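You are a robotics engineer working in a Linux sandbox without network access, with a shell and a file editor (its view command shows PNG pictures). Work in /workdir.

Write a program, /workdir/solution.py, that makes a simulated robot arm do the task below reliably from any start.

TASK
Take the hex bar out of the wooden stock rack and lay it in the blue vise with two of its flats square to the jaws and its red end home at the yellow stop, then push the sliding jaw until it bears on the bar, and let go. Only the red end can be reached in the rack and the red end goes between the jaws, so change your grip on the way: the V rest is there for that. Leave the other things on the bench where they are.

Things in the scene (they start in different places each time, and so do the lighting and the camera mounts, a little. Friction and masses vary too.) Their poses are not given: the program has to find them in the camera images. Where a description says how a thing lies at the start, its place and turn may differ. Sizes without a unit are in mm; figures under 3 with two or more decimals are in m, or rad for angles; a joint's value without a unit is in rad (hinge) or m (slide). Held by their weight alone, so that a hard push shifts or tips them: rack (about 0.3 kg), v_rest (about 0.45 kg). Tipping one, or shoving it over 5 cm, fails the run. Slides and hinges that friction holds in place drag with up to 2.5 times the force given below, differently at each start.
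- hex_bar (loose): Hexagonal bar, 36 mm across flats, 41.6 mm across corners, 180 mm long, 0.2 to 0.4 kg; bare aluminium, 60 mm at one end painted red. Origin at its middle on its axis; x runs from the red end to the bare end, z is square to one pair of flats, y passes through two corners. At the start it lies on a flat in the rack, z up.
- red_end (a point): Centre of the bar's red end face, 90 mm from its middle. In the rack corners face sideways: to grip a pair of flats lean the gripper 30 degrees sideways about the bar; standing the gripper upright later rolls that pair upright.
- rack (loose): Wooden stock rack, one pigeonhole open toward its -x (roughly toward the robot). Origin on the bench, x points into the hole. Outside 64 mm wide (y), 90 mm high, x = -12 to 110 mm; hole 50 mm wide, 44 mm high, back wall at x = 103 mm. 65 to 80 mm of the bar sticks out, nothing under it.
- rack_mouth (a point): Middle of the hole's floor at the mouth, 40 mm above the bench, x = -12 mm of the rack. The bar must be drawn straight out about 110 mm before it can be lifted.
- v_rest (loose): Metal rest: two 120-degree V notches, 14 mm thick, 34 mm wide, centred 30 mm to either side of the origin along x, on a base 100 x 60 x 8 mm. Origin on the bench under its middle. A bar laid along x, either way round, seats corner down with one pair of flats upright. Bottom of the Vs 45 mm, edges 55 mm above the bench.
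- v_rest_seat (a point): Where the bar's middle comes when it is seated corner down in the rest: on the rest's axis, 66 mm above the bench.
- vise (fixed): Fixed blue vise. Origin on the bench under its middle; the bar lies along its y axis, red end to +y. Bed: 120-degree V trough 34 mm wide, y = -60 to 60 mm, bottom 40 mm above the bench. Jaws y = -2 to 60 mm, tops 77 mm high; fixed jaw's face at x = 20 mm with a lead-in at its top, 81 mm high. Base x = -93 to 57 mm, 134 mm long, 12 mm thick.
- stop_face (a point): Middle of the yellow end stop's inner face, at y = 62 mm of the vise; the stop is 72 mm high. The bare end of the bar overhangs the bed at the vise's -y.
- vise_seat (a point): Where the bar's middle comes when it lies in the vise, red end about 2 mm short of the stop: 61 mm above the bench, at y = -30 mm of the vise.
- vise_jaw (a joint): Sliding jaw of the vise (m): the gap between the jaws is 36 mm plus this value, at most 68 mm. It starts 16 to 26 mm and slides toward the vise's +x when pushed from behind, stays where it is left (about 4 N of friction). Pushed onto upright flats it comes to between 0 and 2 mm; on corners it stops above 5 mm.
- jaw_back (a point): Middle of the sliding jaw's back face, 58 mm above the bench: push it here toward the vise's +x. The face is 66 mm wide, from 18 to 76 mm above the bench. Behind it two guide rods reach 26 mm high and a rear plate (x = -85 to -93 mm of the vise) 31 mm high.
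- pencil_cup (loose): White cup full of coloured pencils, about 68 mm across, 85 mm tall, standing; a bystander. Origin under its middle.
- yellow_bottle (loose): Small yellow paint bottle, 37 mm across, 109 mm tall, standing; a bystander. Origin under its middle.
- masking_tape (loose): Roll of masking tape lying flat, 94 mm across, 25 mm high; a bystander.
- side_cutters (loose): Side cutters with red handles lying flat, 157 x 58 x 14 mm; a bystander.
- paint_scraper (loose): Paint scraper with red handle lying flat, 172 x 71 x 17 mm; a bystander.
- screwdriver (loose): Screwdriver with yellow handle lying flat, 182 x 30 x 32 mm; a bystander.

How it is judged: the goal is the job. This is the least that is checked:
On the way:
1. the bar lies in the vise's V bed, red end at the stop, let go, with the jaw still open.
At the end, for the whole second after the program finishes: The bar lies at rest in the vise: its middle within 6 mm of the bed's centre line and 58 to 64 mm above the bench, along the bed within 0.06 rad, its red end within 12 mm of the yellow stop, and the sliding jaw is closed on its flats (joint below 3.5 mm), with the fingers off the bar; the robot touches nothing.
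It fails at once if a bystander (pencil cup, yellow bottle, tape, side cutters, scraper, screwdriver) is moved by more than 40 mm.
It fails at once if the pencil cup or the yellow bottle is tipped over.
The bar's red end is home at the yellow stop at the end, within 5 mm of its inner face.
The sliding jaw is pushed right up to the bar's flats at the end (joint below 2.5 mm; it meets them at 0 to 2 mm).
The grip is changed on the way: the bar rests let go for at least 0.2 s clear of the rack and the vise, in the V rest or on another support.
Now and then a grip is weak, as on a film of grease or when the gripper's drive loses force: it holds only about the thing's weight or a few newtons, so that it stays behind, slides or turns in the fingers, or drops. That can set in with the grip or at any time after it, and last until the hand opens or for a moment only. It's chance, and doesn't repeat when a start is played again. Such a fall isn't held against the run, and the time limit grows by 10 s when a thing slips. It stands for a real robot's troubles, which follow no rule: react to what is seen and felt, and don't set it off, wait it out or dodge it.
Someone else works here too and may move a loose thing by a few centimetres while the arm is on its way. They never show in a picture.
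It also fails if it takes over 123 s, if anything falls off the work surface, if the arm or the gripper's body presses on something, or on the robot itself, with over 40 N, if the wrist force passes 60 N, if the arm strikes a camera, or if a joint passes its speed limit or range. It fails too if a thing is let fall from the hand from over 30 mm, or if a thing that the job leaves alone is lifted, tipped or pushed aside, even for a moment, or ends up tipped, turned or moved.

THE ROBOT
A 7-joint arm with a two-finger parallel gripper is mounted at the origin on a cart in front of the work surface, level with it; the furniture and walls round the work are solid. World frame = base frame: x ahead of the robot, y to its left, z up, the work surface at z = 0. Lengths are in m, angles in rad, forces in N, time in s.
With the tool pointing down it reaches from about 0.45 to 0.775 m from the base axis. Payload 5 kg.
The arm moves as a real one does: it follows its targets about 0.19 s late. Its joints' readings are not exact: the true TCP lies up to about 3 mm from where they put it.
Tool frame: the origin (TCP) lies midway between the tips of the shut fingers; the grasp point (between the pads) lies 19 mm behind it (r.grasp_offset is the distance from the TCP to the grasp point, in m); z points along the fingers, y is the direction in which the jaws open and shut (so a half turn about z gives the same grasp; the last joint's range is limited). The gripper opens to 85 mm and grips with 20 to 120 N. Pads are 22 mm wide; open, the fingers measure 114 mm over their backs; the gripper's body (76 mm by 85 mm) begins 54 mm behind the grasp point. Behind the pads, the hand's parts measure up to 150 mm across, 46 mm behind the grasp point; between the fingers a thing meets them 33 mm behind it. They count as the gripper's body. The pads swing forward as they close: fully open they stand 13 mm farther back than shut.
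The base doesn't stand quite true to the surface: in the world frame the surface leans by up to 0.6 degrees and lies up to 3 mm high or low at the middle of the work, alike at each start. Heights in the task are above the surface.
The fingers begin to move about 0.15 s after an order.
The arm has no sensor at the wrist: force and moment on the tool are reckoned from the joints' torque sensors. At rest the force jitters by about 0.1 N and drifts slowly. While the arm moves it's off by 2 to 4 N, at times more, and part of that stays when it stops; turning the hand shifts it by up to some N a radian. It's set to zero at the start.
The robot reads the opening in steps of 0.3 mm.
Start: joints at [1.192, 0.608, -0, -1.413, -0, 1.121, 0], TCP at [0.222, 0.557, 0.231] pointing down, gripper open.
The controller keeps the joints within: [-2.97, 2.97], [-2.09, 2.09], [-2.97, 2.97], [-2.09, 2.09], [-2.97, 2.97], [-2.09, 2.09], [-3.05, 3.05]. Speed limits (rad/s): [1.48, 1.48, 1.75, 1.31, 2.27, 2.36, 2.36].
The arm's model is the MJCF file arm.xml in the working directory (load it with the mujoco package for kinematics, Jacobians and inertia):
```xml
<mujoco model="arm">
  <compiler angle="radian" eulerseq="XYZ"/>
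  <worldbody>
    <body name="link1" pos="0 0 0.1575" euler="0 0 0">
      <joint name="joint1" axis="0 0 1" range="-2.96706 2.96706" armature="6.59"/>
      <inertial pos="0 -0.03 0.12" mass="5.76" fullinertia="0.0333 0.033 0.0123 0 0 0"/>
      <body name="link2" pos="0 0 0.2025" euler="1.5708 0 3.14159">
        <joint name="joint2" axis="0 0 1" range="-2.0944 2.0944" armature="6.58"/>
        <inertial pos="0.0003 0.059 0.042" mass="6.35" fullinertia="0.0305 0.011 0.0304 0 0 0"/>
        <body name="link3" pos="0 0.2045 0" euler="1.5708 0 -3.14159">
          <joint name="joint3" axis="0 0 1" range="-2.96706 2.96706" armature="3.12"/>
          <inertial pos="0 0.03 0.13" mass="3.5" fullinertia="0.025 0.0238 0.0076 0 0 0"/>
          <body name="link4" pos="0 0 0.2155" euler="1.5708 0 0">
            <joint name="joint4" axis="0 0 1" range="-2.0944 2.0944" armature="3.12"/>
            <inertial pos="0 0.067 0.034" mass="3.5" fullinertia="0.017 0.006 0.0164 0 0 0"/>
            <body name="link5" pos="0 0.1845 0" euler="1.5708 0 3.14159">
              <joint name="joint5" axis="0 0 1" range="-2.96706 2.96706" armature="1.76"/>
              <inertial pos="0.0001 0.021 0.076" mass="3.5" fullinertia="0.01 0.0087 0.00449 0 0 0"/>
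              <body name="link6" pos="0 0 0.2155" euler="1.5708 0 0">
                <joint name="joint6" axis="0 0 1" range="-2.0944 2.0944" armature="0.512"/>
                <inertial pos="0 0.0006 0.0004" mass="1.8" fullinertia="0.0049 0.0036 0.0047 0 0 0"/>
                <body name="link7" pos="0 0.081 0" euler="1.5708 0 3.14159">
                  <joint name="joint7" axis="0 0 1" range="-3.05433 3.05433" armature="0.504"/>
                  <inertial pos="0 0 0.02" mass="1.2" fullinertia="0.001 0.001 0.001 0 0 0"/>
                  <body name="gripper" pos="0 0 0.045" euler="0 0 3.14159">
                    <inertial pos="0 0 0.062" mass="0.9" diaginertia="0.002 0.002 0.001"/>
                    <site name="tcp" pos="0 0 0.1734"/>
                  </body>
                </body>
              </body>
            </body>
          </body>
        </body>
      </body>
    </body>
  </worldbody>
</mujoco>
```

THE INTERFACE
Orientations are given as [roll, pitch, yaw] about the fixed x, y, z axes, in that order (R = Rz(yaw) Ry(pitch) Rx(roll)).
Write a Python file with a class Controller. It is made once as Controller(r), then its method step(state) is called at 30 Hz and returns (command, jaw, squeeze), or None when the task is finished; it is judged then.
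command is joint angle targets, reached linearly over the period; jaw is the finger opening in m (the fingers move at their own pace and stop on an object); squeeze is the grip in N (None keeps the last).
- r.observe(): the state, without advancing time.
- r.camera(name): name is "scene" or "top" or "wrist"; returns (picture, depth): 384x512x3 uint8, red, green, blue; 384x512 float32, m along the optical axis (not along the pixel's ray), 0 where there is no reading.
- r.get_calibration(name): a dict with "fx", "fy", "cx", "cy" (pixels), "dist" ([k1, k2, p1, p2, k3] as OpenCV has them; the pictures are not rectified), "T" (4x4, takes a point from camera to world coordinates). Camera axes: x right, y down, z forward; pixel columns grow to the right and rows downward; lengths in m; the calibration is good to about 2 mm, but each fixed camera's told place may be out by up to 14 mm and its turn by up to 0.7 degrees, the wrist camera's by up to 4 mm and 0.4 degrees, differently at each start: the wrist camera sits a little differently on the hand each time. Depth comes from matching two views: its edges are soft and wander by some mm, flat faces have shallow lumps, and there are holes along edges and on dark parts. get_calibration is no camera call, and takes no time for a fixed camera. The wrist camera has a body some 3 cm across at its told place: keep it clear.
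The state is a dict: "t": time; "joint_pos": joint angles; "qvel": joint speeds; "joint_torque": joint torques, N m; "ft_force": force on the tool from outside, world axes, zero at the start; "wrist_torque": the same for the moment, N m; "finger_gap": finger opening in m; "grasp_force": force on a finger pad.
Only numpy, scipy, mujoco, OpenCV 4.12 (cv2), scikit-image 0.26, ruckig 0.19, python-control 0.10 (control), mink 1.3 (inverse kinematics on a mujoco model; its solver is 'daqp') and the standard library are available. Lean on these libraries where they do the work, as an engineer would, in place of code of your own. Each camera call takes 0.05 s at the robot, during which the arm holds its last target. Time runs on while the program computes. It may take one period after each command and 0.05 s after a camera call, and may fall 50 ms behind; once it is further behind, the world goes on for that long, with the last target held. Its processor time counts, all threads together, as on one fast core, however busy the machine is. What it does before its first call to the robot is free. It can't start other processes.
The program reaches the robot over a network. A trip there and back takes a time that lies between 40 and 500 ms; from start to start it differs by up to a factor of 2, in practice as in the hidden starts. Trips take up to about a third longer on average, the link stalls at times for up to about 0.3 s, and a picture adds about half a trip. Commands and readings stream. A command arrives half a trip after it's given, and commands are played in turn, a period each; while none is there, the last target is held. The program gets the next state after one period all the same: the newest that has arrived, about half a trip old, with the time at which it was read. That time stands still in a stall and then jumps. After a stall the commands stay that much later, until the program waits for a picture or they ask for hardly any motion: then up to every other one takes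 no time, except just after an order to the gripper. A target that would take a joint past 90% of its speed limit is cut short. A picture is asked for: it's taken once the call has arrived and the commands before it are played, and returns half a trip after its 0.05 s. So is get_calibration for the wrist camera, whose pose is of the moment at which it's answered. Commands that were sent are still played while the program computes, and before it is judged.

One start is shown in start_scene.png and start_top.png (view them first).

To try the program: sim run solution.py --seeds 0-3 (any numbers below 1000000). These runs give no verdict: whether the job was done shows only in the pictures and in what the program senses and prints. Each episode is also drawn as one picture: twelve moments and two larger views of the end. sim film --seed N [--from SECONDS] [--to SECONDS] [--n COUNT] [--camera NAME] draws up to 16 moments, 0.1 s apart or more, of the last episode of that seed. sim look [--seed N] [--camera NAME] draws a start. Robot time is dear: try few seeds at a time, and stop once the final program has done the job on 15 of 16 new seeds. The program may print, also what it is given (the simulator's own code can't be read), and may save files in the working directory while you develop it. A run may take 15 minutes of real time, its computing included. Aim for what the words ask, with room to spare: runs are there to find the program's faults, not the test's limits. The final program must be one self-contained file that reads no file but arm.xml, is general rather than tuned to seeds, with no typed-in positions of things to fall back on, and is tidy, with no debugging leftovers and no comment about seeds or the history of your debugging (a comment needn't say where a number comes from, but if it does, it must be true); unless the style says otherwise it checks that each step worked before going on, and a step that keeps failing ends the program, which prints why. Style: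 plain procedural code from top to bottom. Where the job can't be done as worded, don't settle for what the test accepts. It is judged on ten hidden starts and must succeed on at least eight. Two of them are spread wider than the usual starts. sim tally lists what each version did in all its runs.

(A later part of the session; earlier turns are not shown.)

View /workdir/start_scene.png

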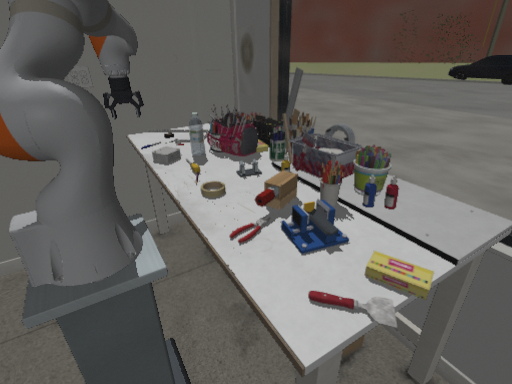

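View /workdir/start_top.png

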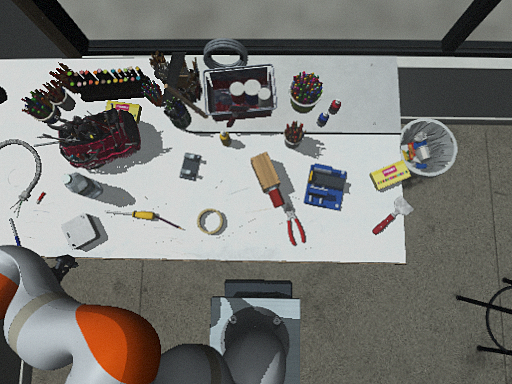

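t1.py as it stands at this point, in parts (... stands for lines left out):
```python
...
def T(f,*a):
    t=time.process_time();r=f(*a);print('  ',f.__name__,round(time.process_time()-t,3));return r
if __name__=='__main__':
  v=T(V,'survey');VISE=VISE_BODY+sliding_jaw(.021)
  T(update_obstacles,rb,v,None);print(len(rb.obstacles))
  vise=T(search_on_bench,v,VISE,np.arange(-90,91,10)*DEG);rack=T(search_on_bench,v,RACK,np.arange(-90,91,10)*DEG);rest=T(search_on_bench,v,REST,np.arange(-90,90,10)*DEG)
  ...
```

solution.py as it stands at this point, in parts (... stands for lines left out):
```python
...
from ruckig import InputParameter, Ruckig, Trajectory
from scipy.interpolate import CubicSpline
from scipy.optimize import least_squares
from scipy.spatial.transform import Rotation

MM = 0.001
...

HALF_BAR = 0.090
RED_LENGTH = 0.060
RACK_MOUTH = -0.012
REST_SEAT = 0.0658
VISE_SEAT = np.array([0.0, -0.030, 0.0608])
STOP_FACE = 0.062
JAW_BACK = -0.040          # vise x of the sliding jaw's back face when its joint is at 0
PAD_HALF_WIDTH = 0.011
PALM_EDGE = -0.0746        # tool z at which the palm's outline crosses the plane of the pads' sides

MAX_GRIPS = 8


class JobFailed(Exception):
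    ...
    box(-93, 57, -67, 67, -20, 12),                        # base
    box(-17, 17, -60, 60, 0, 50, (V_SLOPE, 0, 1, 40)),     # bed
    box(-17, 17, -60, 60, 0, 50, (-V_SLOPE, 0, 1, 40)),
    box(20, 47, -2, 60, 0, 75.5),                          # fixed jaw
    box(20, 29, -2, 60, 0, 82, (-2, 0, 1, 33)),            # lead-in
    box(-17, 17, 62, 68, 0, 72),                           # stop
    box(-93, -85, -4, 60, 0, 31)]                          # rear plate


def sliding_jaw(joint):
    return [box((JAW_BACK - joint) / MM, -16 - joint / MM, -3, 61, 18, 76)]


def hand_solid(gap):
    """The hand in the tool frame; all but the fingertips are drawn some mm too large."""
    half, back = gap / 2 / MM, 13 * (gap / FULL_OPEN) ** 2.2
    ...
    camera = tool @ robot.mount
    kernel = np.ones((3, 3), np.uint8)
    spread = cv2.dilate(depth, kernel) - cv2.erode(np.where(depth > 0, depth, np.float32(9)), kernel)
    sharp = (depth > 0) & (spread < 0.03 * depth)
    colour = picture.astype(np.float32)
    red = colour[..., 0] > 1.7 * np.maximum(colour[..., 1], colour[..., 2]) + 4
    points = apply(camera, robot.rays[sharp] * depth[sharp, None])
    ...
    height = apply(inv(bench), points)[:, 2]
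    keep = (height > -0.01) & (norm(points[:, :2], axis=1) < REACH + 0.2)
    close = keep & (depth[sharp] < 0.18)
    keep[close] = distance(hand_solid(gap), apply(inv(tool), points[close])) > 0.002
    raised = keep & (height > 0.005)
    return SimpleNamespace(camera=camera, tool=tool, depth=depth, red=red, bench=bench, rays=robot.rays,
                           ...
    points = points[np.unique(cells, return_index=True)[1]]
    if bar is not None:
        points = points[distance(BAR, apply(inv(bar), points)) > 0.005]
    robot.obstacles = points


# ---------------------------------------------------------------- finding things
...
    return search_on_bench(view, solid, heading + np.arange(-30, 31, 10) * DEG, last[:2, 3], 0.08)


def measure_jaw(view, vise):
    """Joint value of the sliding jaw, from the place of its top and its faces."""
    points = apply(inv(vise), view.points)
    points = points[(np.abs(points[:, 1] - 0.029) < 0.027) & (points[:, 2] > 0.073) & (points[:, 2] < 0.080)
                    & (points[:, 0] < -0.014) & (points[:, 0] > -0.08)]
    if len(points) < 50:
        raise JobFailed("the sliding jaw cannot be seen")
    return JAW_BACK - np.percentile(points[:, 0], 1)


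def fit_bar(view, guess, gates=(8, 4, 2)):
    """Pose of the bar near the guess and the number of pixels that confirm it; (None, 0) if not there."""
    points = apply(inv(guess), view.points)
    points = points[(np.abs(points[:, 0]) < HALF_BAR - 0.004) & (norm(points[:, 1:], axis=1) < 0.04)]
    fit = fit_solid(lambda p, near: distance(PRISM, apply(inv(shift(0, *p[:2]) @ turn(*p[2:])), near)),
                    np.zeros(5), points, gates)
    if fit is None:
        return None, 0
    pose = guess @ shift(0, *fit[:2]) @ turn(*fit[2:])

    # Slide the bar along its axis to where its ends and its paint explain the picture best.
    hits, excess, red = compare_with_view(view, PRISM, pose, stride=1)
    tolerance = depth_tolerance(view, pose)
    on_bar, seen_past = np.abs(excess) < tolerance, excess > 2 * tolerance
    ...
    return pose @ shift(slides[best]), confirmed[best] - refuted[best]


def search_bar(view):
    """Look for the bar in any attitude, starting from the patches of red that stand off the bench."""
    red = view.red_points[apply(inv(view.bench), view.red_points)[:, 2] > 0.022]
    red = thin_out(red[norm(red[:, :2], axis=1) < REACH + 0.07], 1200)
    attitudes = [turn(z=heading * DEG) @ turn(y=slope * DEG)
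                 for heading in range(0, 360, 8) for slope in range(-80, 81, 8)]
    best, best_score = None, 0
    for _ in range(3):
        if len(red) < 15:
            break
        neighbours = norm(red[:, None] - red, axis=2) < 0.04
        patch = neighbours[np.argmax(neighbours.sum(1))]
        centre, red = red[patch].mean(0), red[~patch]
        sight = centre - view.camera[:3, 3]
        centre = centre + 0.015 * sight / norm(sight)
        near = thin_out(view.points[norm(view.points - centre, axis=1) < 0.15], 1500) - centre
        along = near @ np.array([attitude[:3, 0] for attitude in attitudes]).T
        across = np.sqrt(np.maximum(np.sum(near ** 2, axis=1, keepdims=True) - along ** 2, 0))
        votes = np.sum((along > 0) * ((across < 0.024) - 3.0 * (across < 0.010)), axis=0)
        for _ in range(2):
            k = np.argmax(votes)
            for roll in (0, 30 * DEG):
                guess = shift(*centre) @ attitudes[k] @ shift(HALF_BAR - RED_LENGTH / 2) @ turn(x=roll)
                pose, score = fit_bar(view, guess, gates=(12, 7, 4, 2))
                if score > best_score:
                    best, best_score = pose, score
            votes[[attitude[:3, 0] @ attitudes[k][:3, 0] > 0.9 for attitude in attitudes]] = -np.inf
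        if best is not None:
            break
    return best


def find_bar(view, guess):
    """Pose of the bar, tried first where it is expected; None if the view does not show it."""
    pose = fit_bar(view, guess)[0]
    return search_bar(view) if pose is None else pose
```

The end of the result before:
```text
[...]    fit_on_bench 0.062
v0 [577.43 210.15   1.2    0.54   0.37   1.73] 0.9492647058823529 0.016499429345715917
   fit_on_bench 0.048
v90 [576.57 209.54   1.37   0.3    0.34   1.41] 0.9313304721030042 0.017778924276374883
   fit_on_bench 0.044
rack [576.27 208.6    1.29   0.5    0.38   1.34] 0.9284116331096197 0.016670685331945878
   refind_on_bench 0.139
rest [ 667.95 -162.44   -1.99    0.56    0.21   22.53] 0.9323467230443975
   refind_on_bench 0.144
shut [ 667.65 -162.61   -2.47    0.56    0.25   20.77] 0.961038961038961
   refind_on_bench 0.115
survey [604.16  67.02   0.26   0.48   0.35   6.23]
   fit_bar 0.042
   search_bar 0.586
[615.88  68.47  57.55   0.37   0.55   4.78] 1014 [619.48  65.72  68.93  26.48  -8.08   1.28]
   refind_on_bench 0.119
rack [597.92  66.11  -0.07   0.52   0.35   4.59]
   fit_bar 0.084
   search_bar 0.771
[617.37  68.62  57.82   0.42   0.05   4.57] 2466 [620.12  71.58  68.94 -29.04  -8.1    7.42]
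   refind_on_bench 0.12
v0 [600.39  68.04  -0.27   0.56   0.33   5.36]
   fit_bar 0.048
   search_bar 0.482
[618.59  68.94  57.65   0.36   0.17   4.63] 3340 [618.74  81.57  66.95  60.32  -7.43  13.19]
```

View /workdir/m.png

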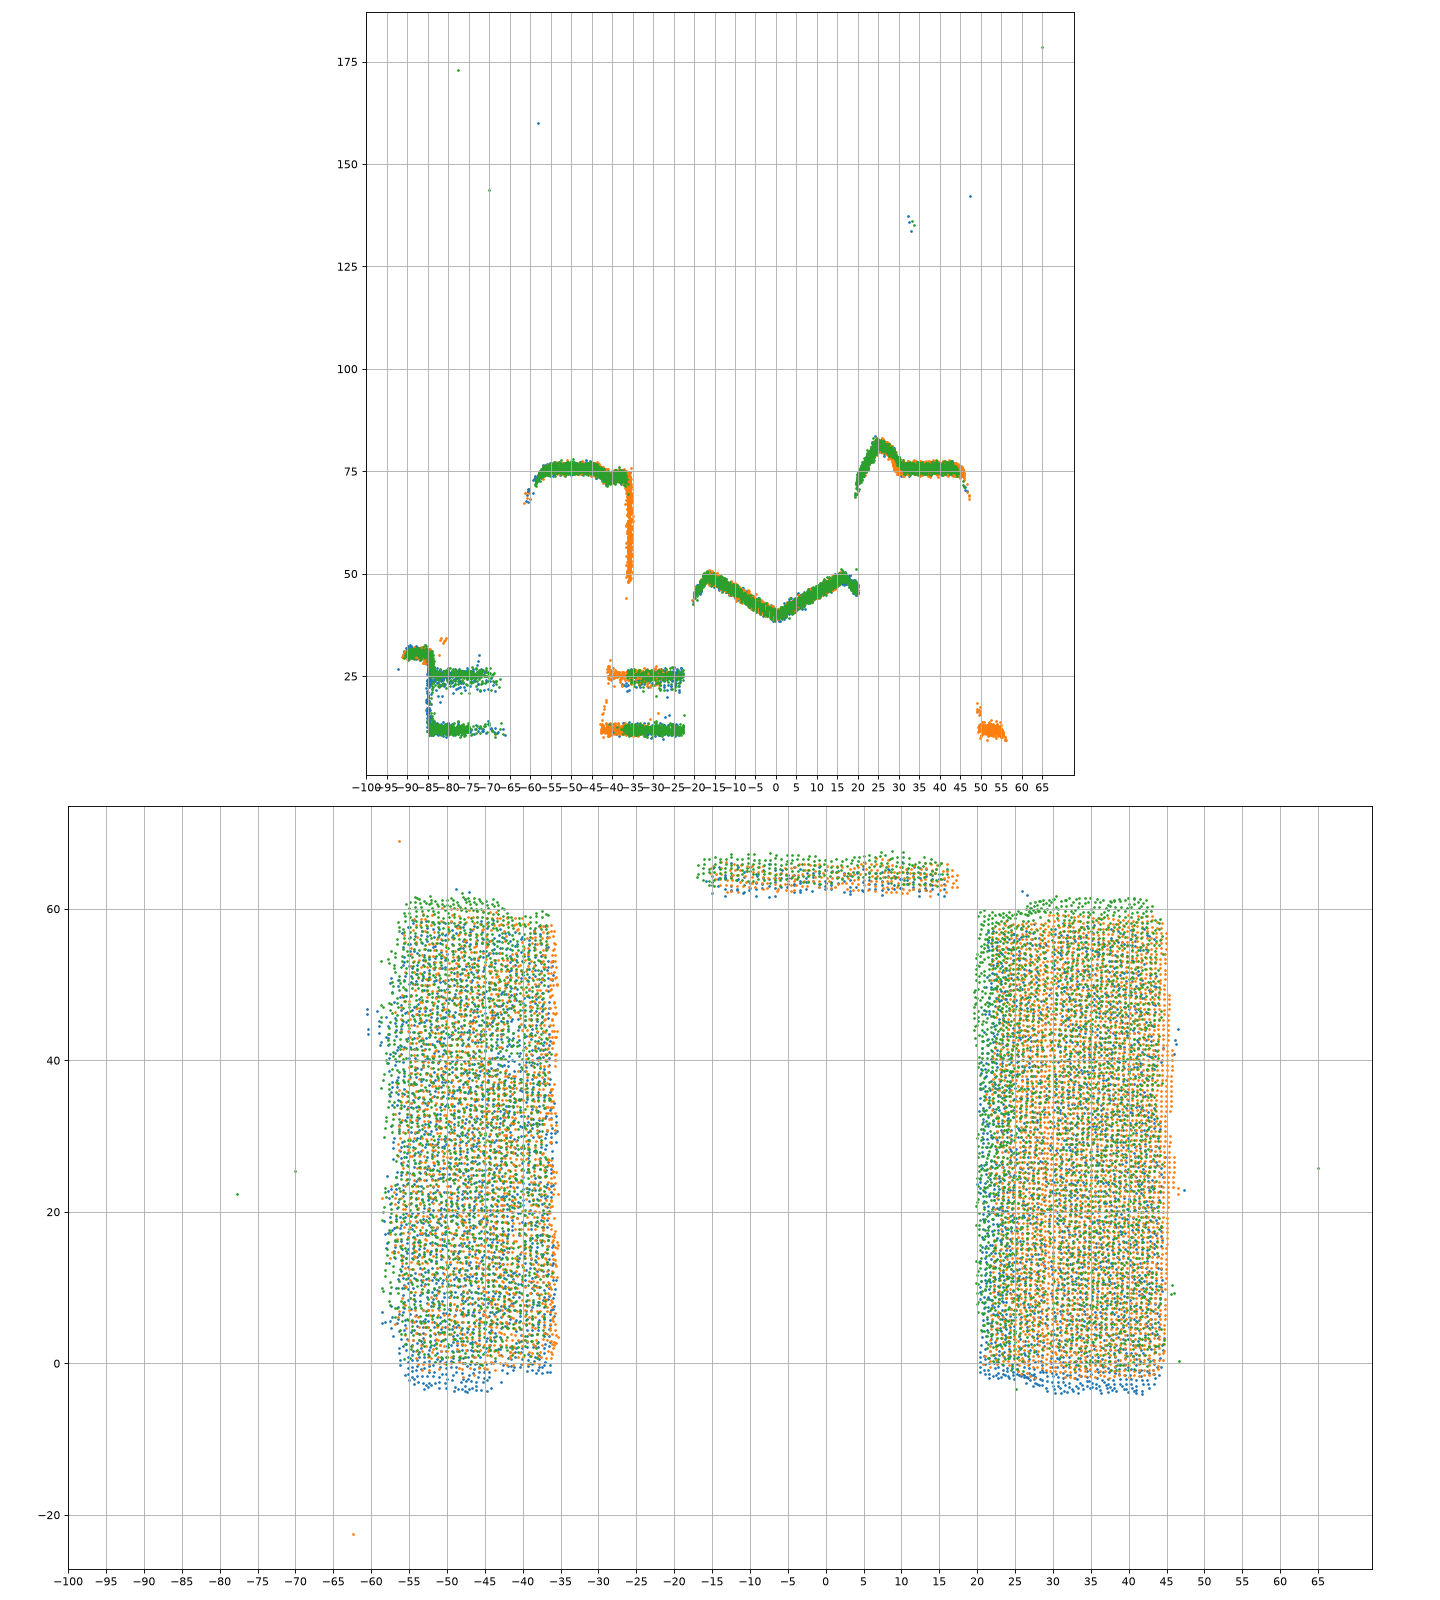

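```bash
cd /workdir; cat > ed.py <<'E'
import re
s=open('solution.py').read()
def rep(a,b):
    global s
    assert s.count(a)==1,(a,s.count(a)); s=s.replace(a,b)
def fn(name,new):
    global s
    m=re.search(r'^def %s\(.*?(?=^\S[^\n]*\n(?<!\)\n)|^def |^class |^# --|\Z)'%name,s,re.S|re.M) if 0 else None
    i=s.index('\ndef %s('%name)+1
    m=re.search(r'\n\n\n(?=\S)',s[i:]); j=i+m.start() if m else len(s)
    s=s[:i]+new.strip('\n')+s[j:] if new.strip() else s[:i]+s[j+3:]
def save(): open('solution.py','w').write(s.rstrip('\n')+'\n')
def add(t):
    global s
    s=s.rstrip('\n')+'\n\n\n'+t.strip('\n')
E
cat > e1.py <<'E'
from ed import *
rep("JAW_BACK = -0.040 ","JAW_BACK = -0.038 ")
rep("RACK_MOUTH = -0.012\n","RACK_SEAT = np.array([0.006, 0.0, 0.058])\nRACK_TOP = 0.090\n")
rep("from scipy.spatial.transform","from scipy.spatial import cKDTree\nfrom scipy.spatial.transform")
rep("box(20, 47, -2, 60, 0, 75.5), ","box(26, 46, -4, 62, 0, 76),   ")
rep("box(20, 29, -2, 60, 0, 82, (-2, 0, 1, 33)),            # lead-in","box(20, 29, -2, 60, 0, 82, (-2, 0, 1, 32)),            # its face and lead-in")
rep("box(-93, -85, -4, 60, 0, 31)]                          # rear plate","box(-93, -85, -4, 62, 0, 31)]                          # rear plate\nVISE = VISE_BODY + [box(-59, -37, -4, 62, 18, 76)]         # with the sliding jaw open\nJAW_PATH = [box(-80, -16, 2, 56, 75, 76)]                  # where the sliding jaw's top can be")
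fn('sliding_jaw','')
fn('hand_solid','''
def hand_boxes(gap, margin=0.0):
    """Bounds (mm) of the hand's parts in the tool frame; all but the fingertips grow by the margin."""
    half, back = gap / 2 / MM, 13 * (gap / FULL_OPEN) ** 2.2
    tips = [(-11, 11, half, half + 14, -50 - back, -back), (-11, 11, -half - 14, -half, -50 - back, -back)]
    upper = [(-17, 17, -half - 36, half + 36, -80, -42 - back),    # finger links
             (-23, 23, -half / 3 - 64, half / 3 + 64, -115, -62),  # knuckles
             (-41, 41, -46, 46, -180, -70),                        # body
             (35, 108, -33, 13, -168, -120),                       # camera
             (-75, 75, -75, 75, -380, -175)]                       # wrist
    return np.vstack([tips, upper + margin / MM * np.tile([-1, 1], 3)])


def hand_solid(gap, margin=0.0):
    return [box(*bounds) for bounds in hand_boxes(gap, margin)]


def hand_corners(gap):
    return np.array([corner for bounds in hand_boxes(gap) for corner in product(*bounds.reshape(3, 2))]) * MM
''')
rep("""    sharp = (depth > 0) & (spread < 0.03 * depth)
""","""    neighbours = cv2.filter2D((depth > 0).astype(np.uint8), -1, kernel)
    sharp = (depth > 0) & (spread < 0.03 * depth) & (neighbours >= 7)
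""")
rep("hand_solid(gap), apply(inv(tool), points[close])) > 0.002","hand_solid(gap), apply(inv(tool), points[close])) > 0.003")
rep("""    robot.obstacles = points
""","""    robot.obstacles = points[cKDTree(points).query(points, k=[4])[0][:, 0] < 0.008]
""")
fn('measure_jaw','''
def measure_jaw(view, vise):
    """Joint value of the sliding jaw, from the back edge of its top."""
    hits, excess, _ = compare_with_view(view, JAW_PATH, vise, stride=1)
    tolerance = depth_tolerance(view, vise)
    top, past = hits[np.abs(excess) < tolerance, 0], hits[excess > tolerance, 0]
    edges = JAW_BACK - np.arange(-0.004, 0.036, 0.0002)
    score = [np.sum((top > edge) & (top < edge + 0.012)) + np.sum((past < edge) & (past > edge - 0.012))
             for edge in edges]
    if len(top) < 100:
        raise JobFailed("the sliding jaw cannot be seen")
    return JAW_BACK - edges[np.argmax(score)]


def fit_prism(points, guess, gates):
    """Pose near the guess of an endless hexagonal bar through the points, or None."""
    points = apply(inv(guess), points)
    points = points[(np.abs(points[:, 0]) < HALF_BAR - 0.004) & (norm(points[:, 1:], axis=1) < 0.04)]
    fit = fit_solid(lambda p, near: distance(PRISM, apply(inv(shift(0, *p[:2]) @ turn(*p[2:])), near)),
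                    np.zeros(5), points, gates)
    return None if fit is None else guess @ shift(0, *fit[:2]) @ turn(*fit[2:])
''')
import ed
i=ed.s.index("    points = apply(inv(guess), view.points)");j=ed.s.index("\n    # Slide the bar")
ed.s=ed.s[:i]+"""    pose = fit_prism(view.points, guess, gates)
    if pose is None:
        return None, 0
"""+ed.s[j:]
fn('search_bar','''
def search_bar(view):
    """Look for the bar in any attitude, starting from the patches of red that stand off the bench."""
    red = view.red_points[apply(inv(view.bench), view.red_points)[:, 2] > 0.019]
    red = thin_out(red[norm(red[:, :2], axis=1) < REACH + 0.07], 4000)
    attitudes = np.array([turn(z=heading * DEG) @ turn(y=slope * DEG)
                          for heading in range(0, 180, 6) for slope in range(-84, 91, 6)])
    for _ in range(4):
        if len(red) < 40:
            break
        seed = red[np.argmax(cKDTree(red).query_ball_point(red, 0.02, return_length=True))]
        inside = norm(red - seed, axis=1) < 0.055
        patch, red = thin_out(red[inside], 600), red[~inside]
        if len(patch) < 40:
            break

        # The bar's axis is square to the normals of all its flats.
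        groups = patch[cKDTree(patch).query(patch, k=12)[1]]
        normals = np.linalg.svd(groups - groups.mean(1, keepdims=True), full_matrices=False)[2][:, 2]
        attitude = attitudes[np.argmin(np.minimum(np.abs(normals @ attitudes[:, :3, 0].T), 0.4).sum(0))]
        sight = patch.mean(0) - view.camera[:3, 3]
        centre = patch.mean(0) + 0.015 * sight / norm(sight)
        fits = []
        for roll in (0, 30 * DEG):
            paint = fit_prism(patch, shift(*centre) @ attitude @ turn(x=roll), (12, 6, 3))
            if paint is not None:
                fits += [fit_bar(view, paint @ turn(z=way) @ shift(HALF_BAR - RED_LENGTH / 2), (5, 3, 2))
                         for way in (0, np.pi)]
        pose = max(fits, key=lambda fit: fit[1], default=(None, 0))[0]
        if pose is not None:
            return pose
    return None
''')
add('''
def leave_out_bar(view, bar):
    view.points = view.points[distance(BAR, apply(inv(bar), view.points)) > 0.004]
    view.surface = view.surface[distance(BAR, apply(inv(bar), view.surface)) > 0.004]


def level_direction(direction):
    return np.array([*direction[:2], 0]) / norm(direction[:2])


def rack_mouth(robot, bar):
    """Where along the bar the rack's roof begins, or None if its bare end is not under the roof."""
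    ahead = level_direction(bar[:3, 0])
    roof = robot.obstacles[np.abs(apply(inv(robot.bench), robot.obstacles)[:, 2] - RACK_TOP) < 0.004] - bar[:3, 3]
    along = roof[np.abs(roof @ np.cross(ahead, [0, 0, 1])) < 0.02] @ ahead
    along = along[(along > -HALF_BAR) & (along < HALF_BAR + 0.04)]
    tail_height = apply(bar, np.array([HALF_BAR, 0, 0]))[2]
    if len(along) < 40 or not 0.045 < tail_height < 0.08:
        return None
    return np.percentile(along, 1) - 0.002


def vise_errors(bar, vise):
    """Sideways offset, excess height, gap to the stop, misalignment and roll of the bar in the vise."""
    local = inv(vise) @ bar
    side, _, height = local[:3, 3] - VISE_SEAT
    gap = STOP_FACE - apply(local, np.array([-HALF_BAR, 0, 0]))[1]
    roll = np.arctan2(local[2, 1], local[2, 2]) % (60 * DEG) - 30 * DEG
    return side, height, gap, np.arccos(np.clip(-local[1, 0], -1, 1)), roll


def lies_home(bar, vise):
    side, height, gap, misalignment, roll = vise_errors(bar, vise)
    return (abs(side) < 0.004 and abs(height) < 0.003 and gap < 0.004
            and misalignment < 0.04 and abs(roll) < 12 * DEG)


# ---------------------------------------------------------------- planning

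def clearance(robot, poses, solid):
    """Least distance from the obstacles to a solid carried through the tool poses."""
    return min(distance(solid, apply(inv(pose), robot.obstacles)).min() for pose in poses)


def hand_fits(robot, poses, gap, margin):
    """Whether the hand can take the poses without touching the bench or a thing on it."""
    corners = hand_corners(gap)
    return (min(apply(inv(robot.bench) @ pose, corners)[:, 2].min() for pose in poses) > 0.003
            and clearance(robot, poses, hand_solid(gap, margin)) > 0)


def lean(tool):
    return np.arccos(np.clip(-tool[2, 2], -1, 1))


def twist(tool):
    """Angle between the camera's side of the hand and the direction away from the robot."""
    return np.arccos(np.clip(level_direction(tool[:3, 0]) @ level_direction(tool[:3, 3]), -1, 1))


def rest_seats(rest):
    """Poses in which the bar can lie in the V rest, each with a cost."""
    return [(abs(offset) * 10, rest @ shift(offset, 0, REST_SEAT) @ turn(z=way) @ turn(x=roll * DEG))
            for offset in (0, -0.009, 0.009, -0.015, 0.015) for way in (0, np.pi) for roll in range(30, 360, 60)]


def vise_seats(vise):
    return [(0, vise @ shift(*VISE_SEAT) @ turn(z=-90 * DEG) @ turn(x=roll * DEG)) for roll in range(30, 360, 60)]


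def plan_release(robot, seats, held, max_lean, margins=(0.006, 0.0)):
    """Best tool pose that puts the bar, held at this pose in the tool frame, on a seat; or None."""
    options = [(cost, seat @ inv(held)) for cost, seat in seats]
    options = [(cost + 3 * lean(tool) + 0.5 * twist(tool), tool) for cost, tool in options if lean(tool) < max_lean]
    options.sort(key=lambda option: option[0])
    for margin, (_, tool) in product(margins, options):
        # The pads have to miss the V's edges by a little more than the hand's plain outline does.
        if (hand_fits(robot, [tool @ shift(z=0.002)], 0.036, margin) and hand_fits(robot, [tool], RELEASE_OPEN, margin)
                and solve_joints(tool) is not None and solve_joints(shift(z=0.06) @ tool) is not None):
            return tool
    return None


def grip_options(bar, places, depth, on_corners):
    """Tool poses that grip the bar at one of the places along it, best first."""
    options = []
    for roll, way in product(range(30, 390, 30), (0, np.pi)):
        corners = roll % 60 == 0
        square = bar @ turn(x=roll * DEG) @ turn(z=way)
        if lean(square) > 65 * DEG or (corners and not on_corners):
            continue
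        for (rank, place), pitch in product(enumerate(places), (0, -10, 10, -20, 20)):
            tool = shift(*(place * bar[:3, 0])) @ square @ turn(y=pitch * DEG) @ shift(z=depth)
            if lean(tool) < 42 * DEG:
                cost = 0.15 * rank + 0.03 * abs(pitch) + lean(tool) + 0.5 * twist(tool) + 1.2 * corners
                options.append((cost, tool))
    return [tool for _, tool in sorted(options, key=lambda option: option[0])]


def drawn_out(grip, bar, length):
    """Tool pose once the bar has been eased off the hole's floor and drawn back by the length."""
    return shift(*(-length * level_direction(bar[:3, 0]))) @ shift(z=0.003) @ grip


def plan_grip(robot, bar, mouth, seats, options, max_lean):
    """First of the grips with which the bar can be taken and laid on a seat, or None."""
    for margin, grip in product((0.006, 0.0), options):
        if not hand_fits(robot, [grip @ shift(z=-back) for back in (0, 0.02, 0.04, STAND_OFF)], GRIP_OPEN, margin):
            continue
        stages = [grip @ shift(z=-STAND_OFF), grip]
        if mouth is not None:
            stages.append(drawn_out(grip, bar, HALF_BAR - mouth + DRAW_EXTRA))
            if not hand_fits(robot, line(grip, stages[-1], 0.02), 0.04, margin):
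                continue
        stages.append(shift(z=LIFT) @ stages[-1])
        if (all(solve_joints(pose) is not None for pose in stages)
                and plan_release(robot, seats, inv(grip) @ bar, max_lean, [margin]) is not None):
            return grip
    return None


def plan_next_step(robot, bar, rest, vise, rested):
    """Where the bar goes next, the grip for that and the rack's mouth (None if the bar is out)."""
    mouth = rack_mouth(robot, bar)
    if mouth is not None:
        first = min(mouth - 0.028, -0.045)
        places = [place for place in first - np.arange(4) * 0.006 if place > 0.012 - HALF_BAR]
        options = grip_options(bar, places, 0.015, on_corners=True)
    else:
        if rested:
            options = grip_options(bar, (0.009, 0.0, 0.018, 0.03, 0.05), 0.012, on_corners=False)
            grip = plan_grip(robot, bar, None, vise_seats(vise), options, 25 * DEG)
            if grip is not None:
                return "vise", grip, None
        options = grip_options(bar, (0.0, 0.012, -0.012, 0.024, -0.024, 0.05, -0.05), 0.013, on_corners=True)
    grip = plan_grip(robot, bar, mouth, rest_seats(rest), options, 40 * DEG)
    if grip is None:
        raise JobFailed("there is no room to grip the bar where it lies")
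    return "rest", grip, mouth


def carried_solid(held):
    """The held bar in the tool frame, with the room its heavier end sweeps if it sags in the fingers."""
    grip = shift(z=held[2, 3])
    sags = (0, 15, 30, 45) if abs(held[0, 3]) > 0.02 else (0,)
    return [moved(BAR, grip @ turn(y=-np.sign(held[0, 3]) * sag * DEG) @ inv(grip) @ held)[0] for sag in sags]


# ---------------------------------------------------------------- moving

def hold(robot, seconds):
    for _ in range(round(seconds / PERIOD)):
        yield


def settle(robot):
    """Wait until the readings show the arm at its target."""
    yield from hold(robot, 0.4)
    for _ in range(60):
        if np.abs(robot.state["joint_pos"] - robot.q).max() < 0.003:
            break
        yield


def follow(robot, path, speed, guard=None):
    """Run along a joint path from rest to rest; False if the force changed by more than the guard."""
    curve = CubicSpline(np.linspace(0, 1, len(path)), path)
    rates = np.abs(curve(np.linspace(0, 1, 30), 1)).max(0) + 1e-6
    length = norm(np.diff([tool_pose(q)[:3, 3] for q in path], axis=0), axis=1).sum() + 1e-6
    limits = InputParameter(1)
    limits.current_position, limits.target_position = [0.0], [1.0]
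    limits.max_velocity = [min(np.min(JOINT_SPEED / rates), speed / length)]
    limits.max_acceleration = [min(np.min(3 * JOINT_SPEED / rates), 1.0 / length)]
    limits.max_jerk = [8 * limits.max_acceleration[0]]
    timing = Trajectory(1)
    Ruckig(1).calculate(limits, timing)
    unloaded = robot.state["ft_force"]
    for time in np.arange(PERIOD, timing.duration + PERIOD, PERIOD):
        if guard is not None and norm(robot.state["ft_force"] - unloaded) > guard:
            robot.q = robot.state["joint_pos"]
            return False
        robot.q = curve(timing.at_time(min(time, timing.duration))[0][0])
        yield
    return True


def move_straight(robot, goal, speed=0.2, guard=None):
    path = solve_line(robot.q, goal)
    if path is None:
        raise JobFailed("a straight move leaves the arm's reach")
    return (yield from follow(robot, path, speed, guard))


def travel(robot, goal, held=None):
    """Go to the goal, rising first as far as is needed to pass over the things on the way."""
    start = tool_pose(robot.q)
    solid = hand_solid(max(robot.jaw, robot.state["finger_gap"])) + ([] if held is None else carried_solid(held))
    needed = np.clip(clearance(robot, [start, goal], solid) - 0.002, 0.003, 0.02)
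    lowest = min(start[2, 3], goal[2, 3])
    for height in lowest + np.arange(0, 0.3, 0.02):
        over_start, over_goal = (shift(z=max(height - pose[2, 3], 0)) @ pose for pose in (start, goal))
        if clearance(robot, [over_start, over_goal], solid) < needed:
            continue
        rise, arrival = solve_line(robot.q, over_start), solve_joints(over_goal)
        descent = None if arrival is None else solve_line(arrival, goal)
        if rise is None or descent is None:
            continue
        crossing = np.linspace(rise[-1], arrival, int(np.abs(arrival - rise[-1]).max() / 0.04) + 3)
        if clearance(robot, map(tool_pose, crossing), solid) >= needed:
            for path in (rise, crossing, descent):
                if np.abs(path[-1] - path[0]).max() > 0.001:
                    yield from follow(robot, path, 0.5 if held is None else 0.3)
            return
    raise JobFailed("there is no clear way to the next place")


def creep(robot, direction, reach, force, unloaded):
    """Feel forward until the force against the tool is reached; False if it never is.

    The arm is stiff and its readings are late, so it goes only CREEP_LEAD in one delay.
    """
    start, covered, last_time = tool_pose(robot.q), 0.0, None
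    while covered < reach + CREEP_LEAD:
        if (unloaded - robot.state["ft_force"]) @ direction > force:
            return True
        if robot.state["t"] != last_time:
            last_time = robot.state["t"]
            covered += CREEP_LEAD * PERIOD / robot.delay
            q = solve_joints(shift(*(covered * direction)) @ start, robot.q)
            if q is None:
                break
            robot.q = q
        yield
    return False


def move_fingers(robot, gap):
    """Order a finger gap and wait until the fingers have reached it or stopped on something."""
    robot.jaw = gap
    yield from hold(robot, robot.delay)
    last_gap, since = robot.state["finger_gap"], robot.state["t"]
    for _ in range(90):
        now = robot.state
        if abs(now["finger_gap"] - last_gap) > 0.0005:
            last_gap, since = now["finger_gap"], now["t"]
        stopped = now["t"] - since > (0.15 if now["grasp_force"] > 10 and gap == 0 else 0.7)
        if stopped or abs(now["finger_gap"] - gap) < 0.002:
            break
        yield


def look(robot):
    yield from settle(robot)
    picture, depth = robot.link.camera("wrist")
    robot.state = robot.link.observe()
    return make_view(robot, picture, depth, tool_pose(robot.q), robot.state["finger_gap"])


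# ---------------------------------------------------------------- the steps of the job

def report(robot, text):
    print(f"{robot.state['t']:5.1f} s  {text}")


def calibrate(robot):
    """Time the link and find where the wrist camera really sits on the hand."""
    began = robot.link.observe()["t"]
    calibration = robot.link.get_calibration("wrist")
    depth = robot.link.camera("wrist")[1]
    trip = (robot.link.observe()["t"] - began) / 2
    robot.delay = 0.2 + 1.2 * trip
    robot.matrix, robot.rays = pixel_rays(calibration)
    robot.mount = correct_mount(inv(tool_pose(robot.q)) @ calibration["T"], robot.rays, depth)


def overview_poses():
    """Tool poses from which the camera sees the arm's reach: all of it, then closer and part by part."""
    return [turn(z=bearing * DEG) @ shift(radius, 0, height) @ turn(y=-15 * DEG) @ turn(x=np.pi)
            for bearing, radius, height in ((0, 0.50, 0.40), (20, 0.55, 0.30), (-20, 0.55, 0.30), (0, 0.47, 0.28))]


def survey(robot):
    """Find the rack, the V rest and the vise, and map what stands around them."""
    wanted = {"rack": RACK, "V rest": REST, "vise": VISE}
    found = {}
    for pose in overview_poses():
        yield from follow(robot, np.linspace(robot.q, solve_joints(pose), 5), 0.8)
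        view = yield from look(robot)
        robot.bench = view.bench
        update_obstacles(robot, view, None)
        for name in wanted.keys() - found.keys():
            place = search_on_bench(view, wanted[name], np.arange(-90, 91, 10) * DEG)
            if place is not None:
                found[name] = place
        if len(found) == len(wanted):
            guess = found["rack"] @ shift(*RACK_SEAT)
            bar = find_bar(view, guess)
            bar = guess if bar is None else bar
            update_obstacles(robot, view, bar)
            return bar, found["V rest"], found["vise"]
    raise JobFailed("not found: " + ", ".join(wanted.keys() - found.keys()))


def first_clear(robot, poses, solid):
    """The first of the tool poses that is within reach and has room around it."""
    for pose in poses:
        if clearance(robot, [pose], solid) > 0.012 and solve_joints(pose) is not None:
            return pose
    raise JobFailed("there is no clear place to look from")


def measure_vise(robot, vise):
    """Measure the vise from close by, with the hand turned as it will be to lay the bar."""
    for height in (0.12, 0.16):
        poses = [vise @ shift(0, 0.02, height + extra) @ turn(z=-90 * DEG) @ turn(x=np.pi) for extra in (0, 0.04, 0.08)]
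        yield from travel(robot, first_clear(robot, poses, hand_solid(robot.jaw)))
        view = yield from look(robot)
        measured = fit_on_bench(view, VISE_BODY, vise)
        if measured is not None:
            update_obstacles(robot, view, fit_bar(view, robot.last_bar)[0])
            return measured
    raise JobFailed("the vise cannot be measured")


def locate_bar(robot, expected):
    """Find the bar from where the hand is or, failing that, from farther up."""
    for pose in [None] + overview_poses():
        if pose is not None:
            yield from travel(robot, pose)
        view = yield from look(robot)
        bar = find_bar(view, expected)
        update_obstacles(robot, view, bar)
        if bar is not None:
            return bar, view
    raise JobFailed("the bar is nowhere to be seen")


def look_at_grip(robot, held):
    """The bar's pose in the tool frame as now seen (None if it has left the fingers), and the view."""
    view = yield from look(robot)
    if robot.state["finger_gap"] < 0.015:
        return None, view
    bar = find_bar(view, view.tool @ held)
    if bar is not None:
        update_obstacles(robot, view, bar)
        leave_out_bar(view, bar)
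        return inv(view.tool) @ bar, view
    return held, view


def let_go(robot):
    """Open the fingers and back the hand away."""
    yield from move_fingers(robot, RELEASE_OPEN)
    yield from move_straight(robot, tool_pose(robot.q) @ shift(z=-0.045))
    robot.jaw = GRIP_OPEN


def take_hold(robot, grip):
    """Go in and close the fingers; False, with the hand drawn back, if that does not give a grip."""
    yield from move_straight(robot, grip @ shift(z=-0.04))
    if (yield from move_straight(robot, grip, 0.08, BUMP)):
        yield from hold(robot, 0.15)
        robot.squeeze = SQUEEZE
        yield from move_fingers(robot, 0.0)
        if 0.032 < robot.state["finger_gap"] < 0.045:
            return True
    yield from let_go(robot)
    return False


def draw_from_rack(robot, grip, bar, mouth):
    """Draw the bar out. The grip is checked while the rack can still take the bar back."""
    held, inside = inv(grip) @ bar, HALF_BAR - mouth
    yield from move_straight(robot, drawn_out(grip, bar, 0), 0.03)
    if inside > 0.06:
        free = yield from move_straight(robot, drawn_out(grip, bar, inside - 0.035), 0.1, BUMP)
        seen, view = yield from look_at_grip(robot, held)
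        if seen is None:
            return None
        slid, sagged = abs(seen[0, 3] - held[0, 3]), (view.tool @ seen)[2, 0] - bar[2, 0]
        report(robot, f"drawing: slid {slid / MM:.1f} mm, sagged {-sagged / DEG:.1f} deg")
        if not free or slid > 0.004 or sagged < -1.2 * DEG:
            drawn = (bar[:3, 3] - (view.tool @ seen)[:3, 3]) @ bar[:3, 0]
            back = shift(*(max(drawn - 0.005, 0) * level_direction(bar[:3, 0]))) @ view.tool
            yield from move_straight(robot, back, 0.08, BUMP)
            yield from move_straight(robot, shift(z=-0.0025) @ tool_pose(robot.q), 0.03)
            return None
        held = seen
    yield from move_straight(robot, drawn_out(grip, bar, inside + DRAW_EXTRA), 0.1)
    return held


def lower_onto_seat(robot, release, held, sidestep):
    """Lower the bar until its seat bears it; False, with the bar raised again, if it does not."""
    yield from travel(robot, shift(*sidestep) @ shift(z=0.045) @ release, None)
    if (yield from move_straight(robot, shift(*sidestep) @ shift(z=0.006) @ release, 0.06, BUMP)):
        yield from move_straight(robot, shift(z=0.002) @ release, 0.02)
        yield from settle(robot)
        if (yield from creep(robot, np.array([0, 0, -1.0]), 0.004, 5.0, robot.state["ft_force"])):
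            report(robot, f"touched down {(tool_pose(robot.state['joint_pos']) - release)[2, 3] / MM:.1f} mm")
            robot.q = robot.state["joint_pos"]
            return True
    # A weak grip gives way without any force to speak of: see whether the bar has stayed up on its seat.
    seen, view = yield from look_at_grip(robot, held)
    if seen is None or abs((view.tool @ seen - release @ held)[2, 3]) < 0.002:
        return True
    yield from move_straight(robot, shift(z=LIFT) @ view.tool)
    return False


def lay_in_rest(robot, rest, held):
    """Carry the bar to the V rest and seat it. Gives the rest's pose and the bar's in the tool frame."""
    sides = [-0.05, 0.07]
    for _ in range(5):
        release = plan_release(robot, rest_seats(rest), held, 40 * DEG)
        if release is None:
            break
        # The bar hides what is under it, so the rest is looked at from beside.
        across = level_direction(release[:3, 1])
        poses = [shift(*(-side * across)) @ shift(z=height) @ release
                 for height in (0.06, 0.09, 0.13, 0.17) for side in sides]
        yield from travel(robot, first_clear(robot, poses, hand_solid(0.04) + carried_solid(held)), held)
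        held, view = yield from look_at_grip(robot, held)
        if held is None:
            return rest, None
        seen = refind_on_bench(view, REST, rest)
        if seen is None:
            sides.reverse()
            continue
        was_moved, rest = norm(seen[:3, 3] - rest[:3, 3]) > 0.012, seen
        if was_moved:
            report(robot, "the V rest has been moved")
            continue
        sagged = abs((view.tool @ held)[2, 0]) > np.sin(20 * DEG)
        release = None if sagged else plan_release(robot, rest_seats(rest), held, 40 * DEG)
        if release is None:
            break
        if (yield from lower_onto_seat(robot, release, held, np.zeros(3))):
            return rest, held
    return rest, (yield from lay_on_bench(robot, held))


def lay_in_vise(robot, vise, held):
    """Carry the bar to the vise and seat it. Gives the bar's pose in the tool frame."""
    sidestep = vise[:3, :3] @ [-0.002, -0.004, 0]      # away from the fixed jaw and the stop
    for _ in range(3):
        release = plan_release(robot, vise_seats(vise), held, 25 * DEG)
        if release is None:
            break
        yield from travel(robot, shift(*sidestep) @ shift(z=0.055) @ release, held)
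        held, _ = yield from look_at_grip(robot, held)
        if held is None:
            return None
        release = plan_release(robot, vise_seats(vise), held, 25 * DEG)
        if release is not None and (yield from lower_onto_seat(robot, release, held, sidestep)):
            return held
    return (yield from lay_on_bench(robot, held))


def lay_on_bench(robot, held):
    """Lay a bar that cannot be seated on a free part of the bench, low end first, to be gripped anew."""
    report(robot, "laying the bar on the bench")
    tool = tool_pose(robot.q)
    bar = tool @ held
    pivot = bar[:3, 3] + bar[:3, 0] * ((apply(tool, np.array([0, 0, -0.015])) - bar[:3, 3]) @ bar[:3, 0])
    low_end = min((apply(bar, np.array([end, 0, 0])) for end in (-HALF_BAR, HALF_BAR)), key=lambda end: end[2])
    slope = np.arcsin(bar[2, 0])
    axis = np.cross(level_direction(bar[:3, 0]), [0, 0, 1])
    levelling = shift(*pivot) @ turn(*(-slope * axis)) @ shift(*-pivot)
    level = inv(tool) @ levelling @ bar
    drop = apply(levelling, low_end) - low_end
    height = max(0.023, 0.006 + pivot[2] - apply(tool, hand_corners(0.036))[:, 2].min())
    spots = [turn(z=bearing * DEG) @ shift(radius, 0, height) @ turn(z=swing * DEG - np.arctan2(pivot[1], pivot[0]))
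             for bearing in range(-32, 33, 4) for radius in (0.48, 0.52, 0.56, 0.6, 0.64) for swing in (0, -45, 45)]
    spots.sort(key=lambda spot: norm(spot[:3, 3] - pivot))
    solid = hand_solid(GRIP_OPEN) + moved([box(-100, 100, -30, 30, -30, 30)], level)
    end = first_clear(robot, (robot.bench @ spot @ shift(*-pivot) @ tool for spot in spots), solid)
    above = end @ inv(tool) @ shift(*drop) @ shift(z=0.02) @ tool
    yield from travel(robot, above, held)
    robot.squeeze = 25.0
    yield from move_straight(robot, end, 0.05, 25.0)
    return level


def pushing_pose(vise, joint, height):
    """Tool pose in which the edge of the shut fingers meets the sliding jaw's back at this joint value."""
    return vise @ shift(JAW_BACK - joint - PAD_HALF_WIDTH, 0.029, height) @ turn(x=np.pi)


def inspect_vise(robot, vise, bar):
    """See the bar, the vise and its jaw in one picture, from behind the sliding jaw."""
    poses = [pushing_pose(vise, 0.03, height) for height in (0.115, 0.15, 0.19)]
    yield from travel(robot, first_clear(robot, poses, hand_solid(GRIP_OPEN)))
    bar, view = yield from locate_bar(robot, bar)
    leave_out_bar(view, bar)
    seen = fit_on_bench(view, VISE_BODY, vise, gates=(4, 2.5))
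    return bar, vise if seen is None else seen, view


def push_jaw(robot, vise, joint):
    """Push the sliding jaw with the shut fingers until it bears; False if it does not."""
    robot.squeeze = 30.0
    yield from move_fingers(robot, 0.0)
    behind = pushing_pose(vise, joint + 0.008, 0.053)
    yield from move_straight(robot, shift(z=0.04) @ behind)
    bears = False
    if (yield from move_straight(robot, behind, 0.08, BUMP)):
        yield from settle(robot)
        unloaded = robot.state["ft_force"]
        yield from move_straight(robot, pushing_pose(vise, min(joint + 0.002, 0.0045), 0.053), 0.015, JAW_FORCE)
        bears = yield from creep(robot, vise[:3, 0], 0.008, JAW_FORCE, unloaded)
        yield from hold(robot, 0.3)
    yield from move_straight(robot, shift(*(-0.008 * vise[:3, 0])) @ tool_pose(robot.q), 0.05)
    yield from move_straight(robot, shift(z=0.06) @ tool_pose(robot.q))
    return bears


def bring_bar_to_vise(robot, bar, rest, vise):
    """Grip and move the bar, from wherever it is seen to lie, until it lies home in the vise."""
    rested = False
    for _ in range(MAX_TRIES):
        robot.jaw = GRIP_OPEN
        grip = plan_next_step(robot, bar, rest, vise, rested)[1]
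        yield from travel(robot, grip @ shift(z=-STAND_OFF))
        bar, view = yield from locate_bar(robot, bar)
        target, grip, mouth = plan_next_step(robot, bar, rest, vise, rested)
        stand_off = grip @ shift(z=-STAND_OFF)
        if norm(stand_off[:3, 3] - view.tool[:3, 3]) > 0.018 or norm(rotation_between(stand_off, view.tool)) > 12 * DEG:
            report(robot, "the bar is not where it was expected")
            continue

        report(robot, f"taking the bar to the {target}")
        if not (yield from take_hold(robot, grip)):
            report(robot, "the grip failed")
            continue
        held = inv(grip) @ bar
        if mouth is not None:
            held = yield from draw_from_rack(robot, grip, bar, mouth)
        if held is not None:
            yield from move_straight(robot, shift(z=LIFT) @ tool_pose(robot.q))
            if target == "rest":
                rest, held = yield from lay_in_rest(robot, rest, held)
            else:
                held = yield from lay_in_vise(robot, vise, held)
        if held is None:
            report(robot, "the bar has slipped")
            yield from let_go(robot)
            bar, _ = yield from locate_bar(robot, bar)
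            continue

        bar = tool_pose(robot.q) @ held
        yield from let_go(robot)
        rested = rested or norm(apply(inv(rest), bar[:3, 3]) - [0, 0, REST_SEAT]) < 0.02
        if target == "vise":
            bar, seen, view = yield from inspect_vise(robot, vise, bar)
            if lies_home(bar, seen):
                return bar, seen, measure_jaw(view, seen)
            report(robot, "the bar is not home in the vise")
    raise JobFailed("the bar could not be laid in the vise")


def close_vise(robot, bar, vise, joint):
    for _ in range(3):
        bears = yield from push_jaw(robot, vise, joint)
        bar, vise, view = yield from inspect_vise(robot, vise, bar)
        joint = measure_jaw(view, vise)
        report(robot, f"jaw at {joint / MM:.1f} mm, red end {vise_errors(bar, vise)[2] / MM:.1f} mm from the stop")
        if not lies_home(bar, vise):
            raise JobFailed("the bar has left its seat under the jaw")
        if bears and joint < 0.0025:
            return
    raise JobFailed("the sliding jaw does not close on the bar")


def do_job(robot):
    try:
        calibrate(robot)
        bar, rest, vise = yield from survey(robot)
        robot.last_bar = bar
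        vise = yield from measure_vise(robot, vise)
        bar, vise, joint = yield from bring_bar_to_vise(robot, bar, rest, vise)
        yield from close_vise(robot, bar, vise, joint)
        report(robot, "done")
    except JobFailed as reason:
        report(robot, f"stopped: {reason}")


class Controller:
    def __init__(self, r):
        self.robot = SimpleNamespace(link=r, q=None, jaw=FULL_OPEN, squeeze=SQUEEZE, obstacles=np.zeros((0, 3)))
        self.job = do_job(self.robot)

    def step(self, state):
        robot = self.robot
        robot.state = state
        if robot.q is None:
            robot.q = np.array(state["joint_pos"])
        for _ in self.job:
            return robot.q, robot.jaw, robot.squeeze
        return None
''')
rep("MAX_GRIPS = 8\n","""STAND_OFF = 0.055          # the last look before a grip is from this far back
DRAW_EXTRA = 0.015         # drawn beyond the rack's mouth before lifting
LIFT = 0.05
BUMP = 15.0                # N of unexpected force that stop a move
JAW_FORCE = 20.0           # N, twice the most that the jaw's slide drags with
CREEP_LEAD = 0.0006
MAX_TRIES = 12
""")
rep("def measure_vise(robot, vise):","def measure_vise(robot, vise, bar):")
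rep("robot.last_bar)[0]","bar)[0]")
rep("        robot.last_bar = bar\n","")
rep("measure_vise(robot, vise)","measure_vise(robot, vise, bar)")
save()
E
python e1.py; sed -i 's/VISE=VISE_BODY+sliding_jaw(.021)/pass/' t1.py;  OMP_NUM_THREADS=1 OPENBLAS_NUM_THREADS=1 python t1.py
cat > t2.py <<'E'
from t1 import *
v=V('survey');rb.bench=v.bench
vise=search_on_bench(v,VISE,np.arange(-90,91,10)*DEG);rack=search_on_bench(v,RACK,np.arange(-90,91,10)*DEG);rest=search_on_bench(v,REST,np.arange(-90,90,10)*DEG)
bar=find_bar(v,rack@shift(*RACK_SEAT));update_obstacles(rb,v,bar)
for n in('v-90','rest'): update_obstacles(rb,V(n),bar)
t,g,m=T(plan_next_step,rb,bar,rest,vise,False);print(t,sh(g),m,sh(inv(g)@bar))
rel=T(plan_release,rb,rest_seats(rest),inv(g)@bar,.7);print(sh(rel),sh(inv(rest)@rel@inv(g)@bar));b2=rel@inv(g)@bar
t,g,m=T(plan_next_step,rb,b2,rest,vise,True);print(t,sh(g),m,sh(inv(g)@b2))
b3=rb.bench@shift(.55,-.15,.018)
t,g,m=T(plan_next_step,rb,b3,rest,vise,True);print(t,sh(g),m,sh(inv(g)@b3))
for p in overview_poses():print(T(solve_joints,p))
E
OMP_NUM_THREADS=1 OPENBLAS_NUM_THREADS=1 python t2.py
```

```text
[1.4  1.11 1.01]
   V 0.051
   update_obstacles 0.01
5617
   search_on_bench 0.181
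   search_on_bench 0.132
   search_on_bench 0.146
[574.96 208.91   1.55   0.45   0.38   1.64] 0.9156521739130434
[604.55  63.11   0.24   0.48   0.35   5.92] 0.8703703703703703
[ 668.37 -162.06   -1.92    0.55    0.2    22.5 ] 0.8351648351648352
   fit_on_bench 0.053
v-90 [578.1  209.05   1.33   0.57   0.12   1.7 ] 0.9425244177310294 0.02020000000000001
   fit_on_bench 0.061
v0 [577.39 210.43   1.2    0.54   0.36   1.86] 0.9492460463405664 0.018600000000000012
   fit_on_bench 0.068
v90 [576.32 208.83   1.37   0.3    0.34   1.42] 0.9379166666666666 0.019800000000000012
   fit_on_bench 0.059
rack [576.09 209.03   1.3    0.5    0.37   1.92] 0.9473285335354301 0.018400000000000007
   refind_on_bench 0.143
rest [ 667.93 -162.39   -1.97    0.56    0.21   22.54] 0.9324894514767933
   refind_on_bench 0.148
shut [ 667.83 -161.91   -2.46    0.57    0.23   22.35] 0.9391891891891891
   refind_on_bench 0.121
survey [603.88  69.22   0.29   0.47   0.36   4.76]
   fit_bar 0.045
   search_bar 0.232
[615.9   68.48  57.55   0.31   0.56   4.79] 1014 [615.89  68.47  57.54   0.37   0.57   4.78]
   refind_on_bench 0.13
rack [596.35  70.13  -0.02   0.52   0.35   4.77]
   fit_bar 0.144
   search_bar 0.302
[617.39  68.66  57.83   0.22   0.06   4.61] 2462 [617.14  68.67  57.66   0.15   0.22   4.69]
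   refind_on_bench 0.144
v0 [598.76  67.89  -0.27   0.56   0.33   5.38]
   fit_bar 0.077
   search_bar 0.46
[618.61  68.97  57.67   0.45   0.12   4.68] 3341 [618.44  68.73  57.66   0.65   0.14   4.41]
[1.4  1.11 1.01]
   plan_next_step 0.067
rest [570.57  57.23  44.96 150.31   0.56   4.79] -0.017980632414982912 [  45.98    0.    -15.   -150.      0.      0.  ]
   plan_release 0.01
[ 626.24 -180.05   49.03 -179.45    0.2    22.5 ] [ 0.   0.  65.8 30.   0.   0. ]
   plan_next_step 0.128
vise [ 714.93 -143.34   51.7  -179.45    0.2    22.5 ] None [ -50.    0.  -12. -150.    0.    0.]
   plan_next_step 0.152
rest [ 550.02 -150.02    3.98 -179.56    0.39    0.  ] None [   0.    0.  -13. -180.    0.    0.]
   solve_joints 0.002
[-0.    0.08 -0.   -1.72 -0.    1.08  0.  ]
   solve_joints 0.001
[ 0.35  0.27 -0.   -1.75 -0.    0.86  0.  ]
   solve_joints 0.001
[-0.35  0.27 -0.   -1.75 -0.    0.86  0.  ]
   solve_joints 0.002
[-0.    0.12 -0.   -2.   -0.    0.76  0.  ]
```

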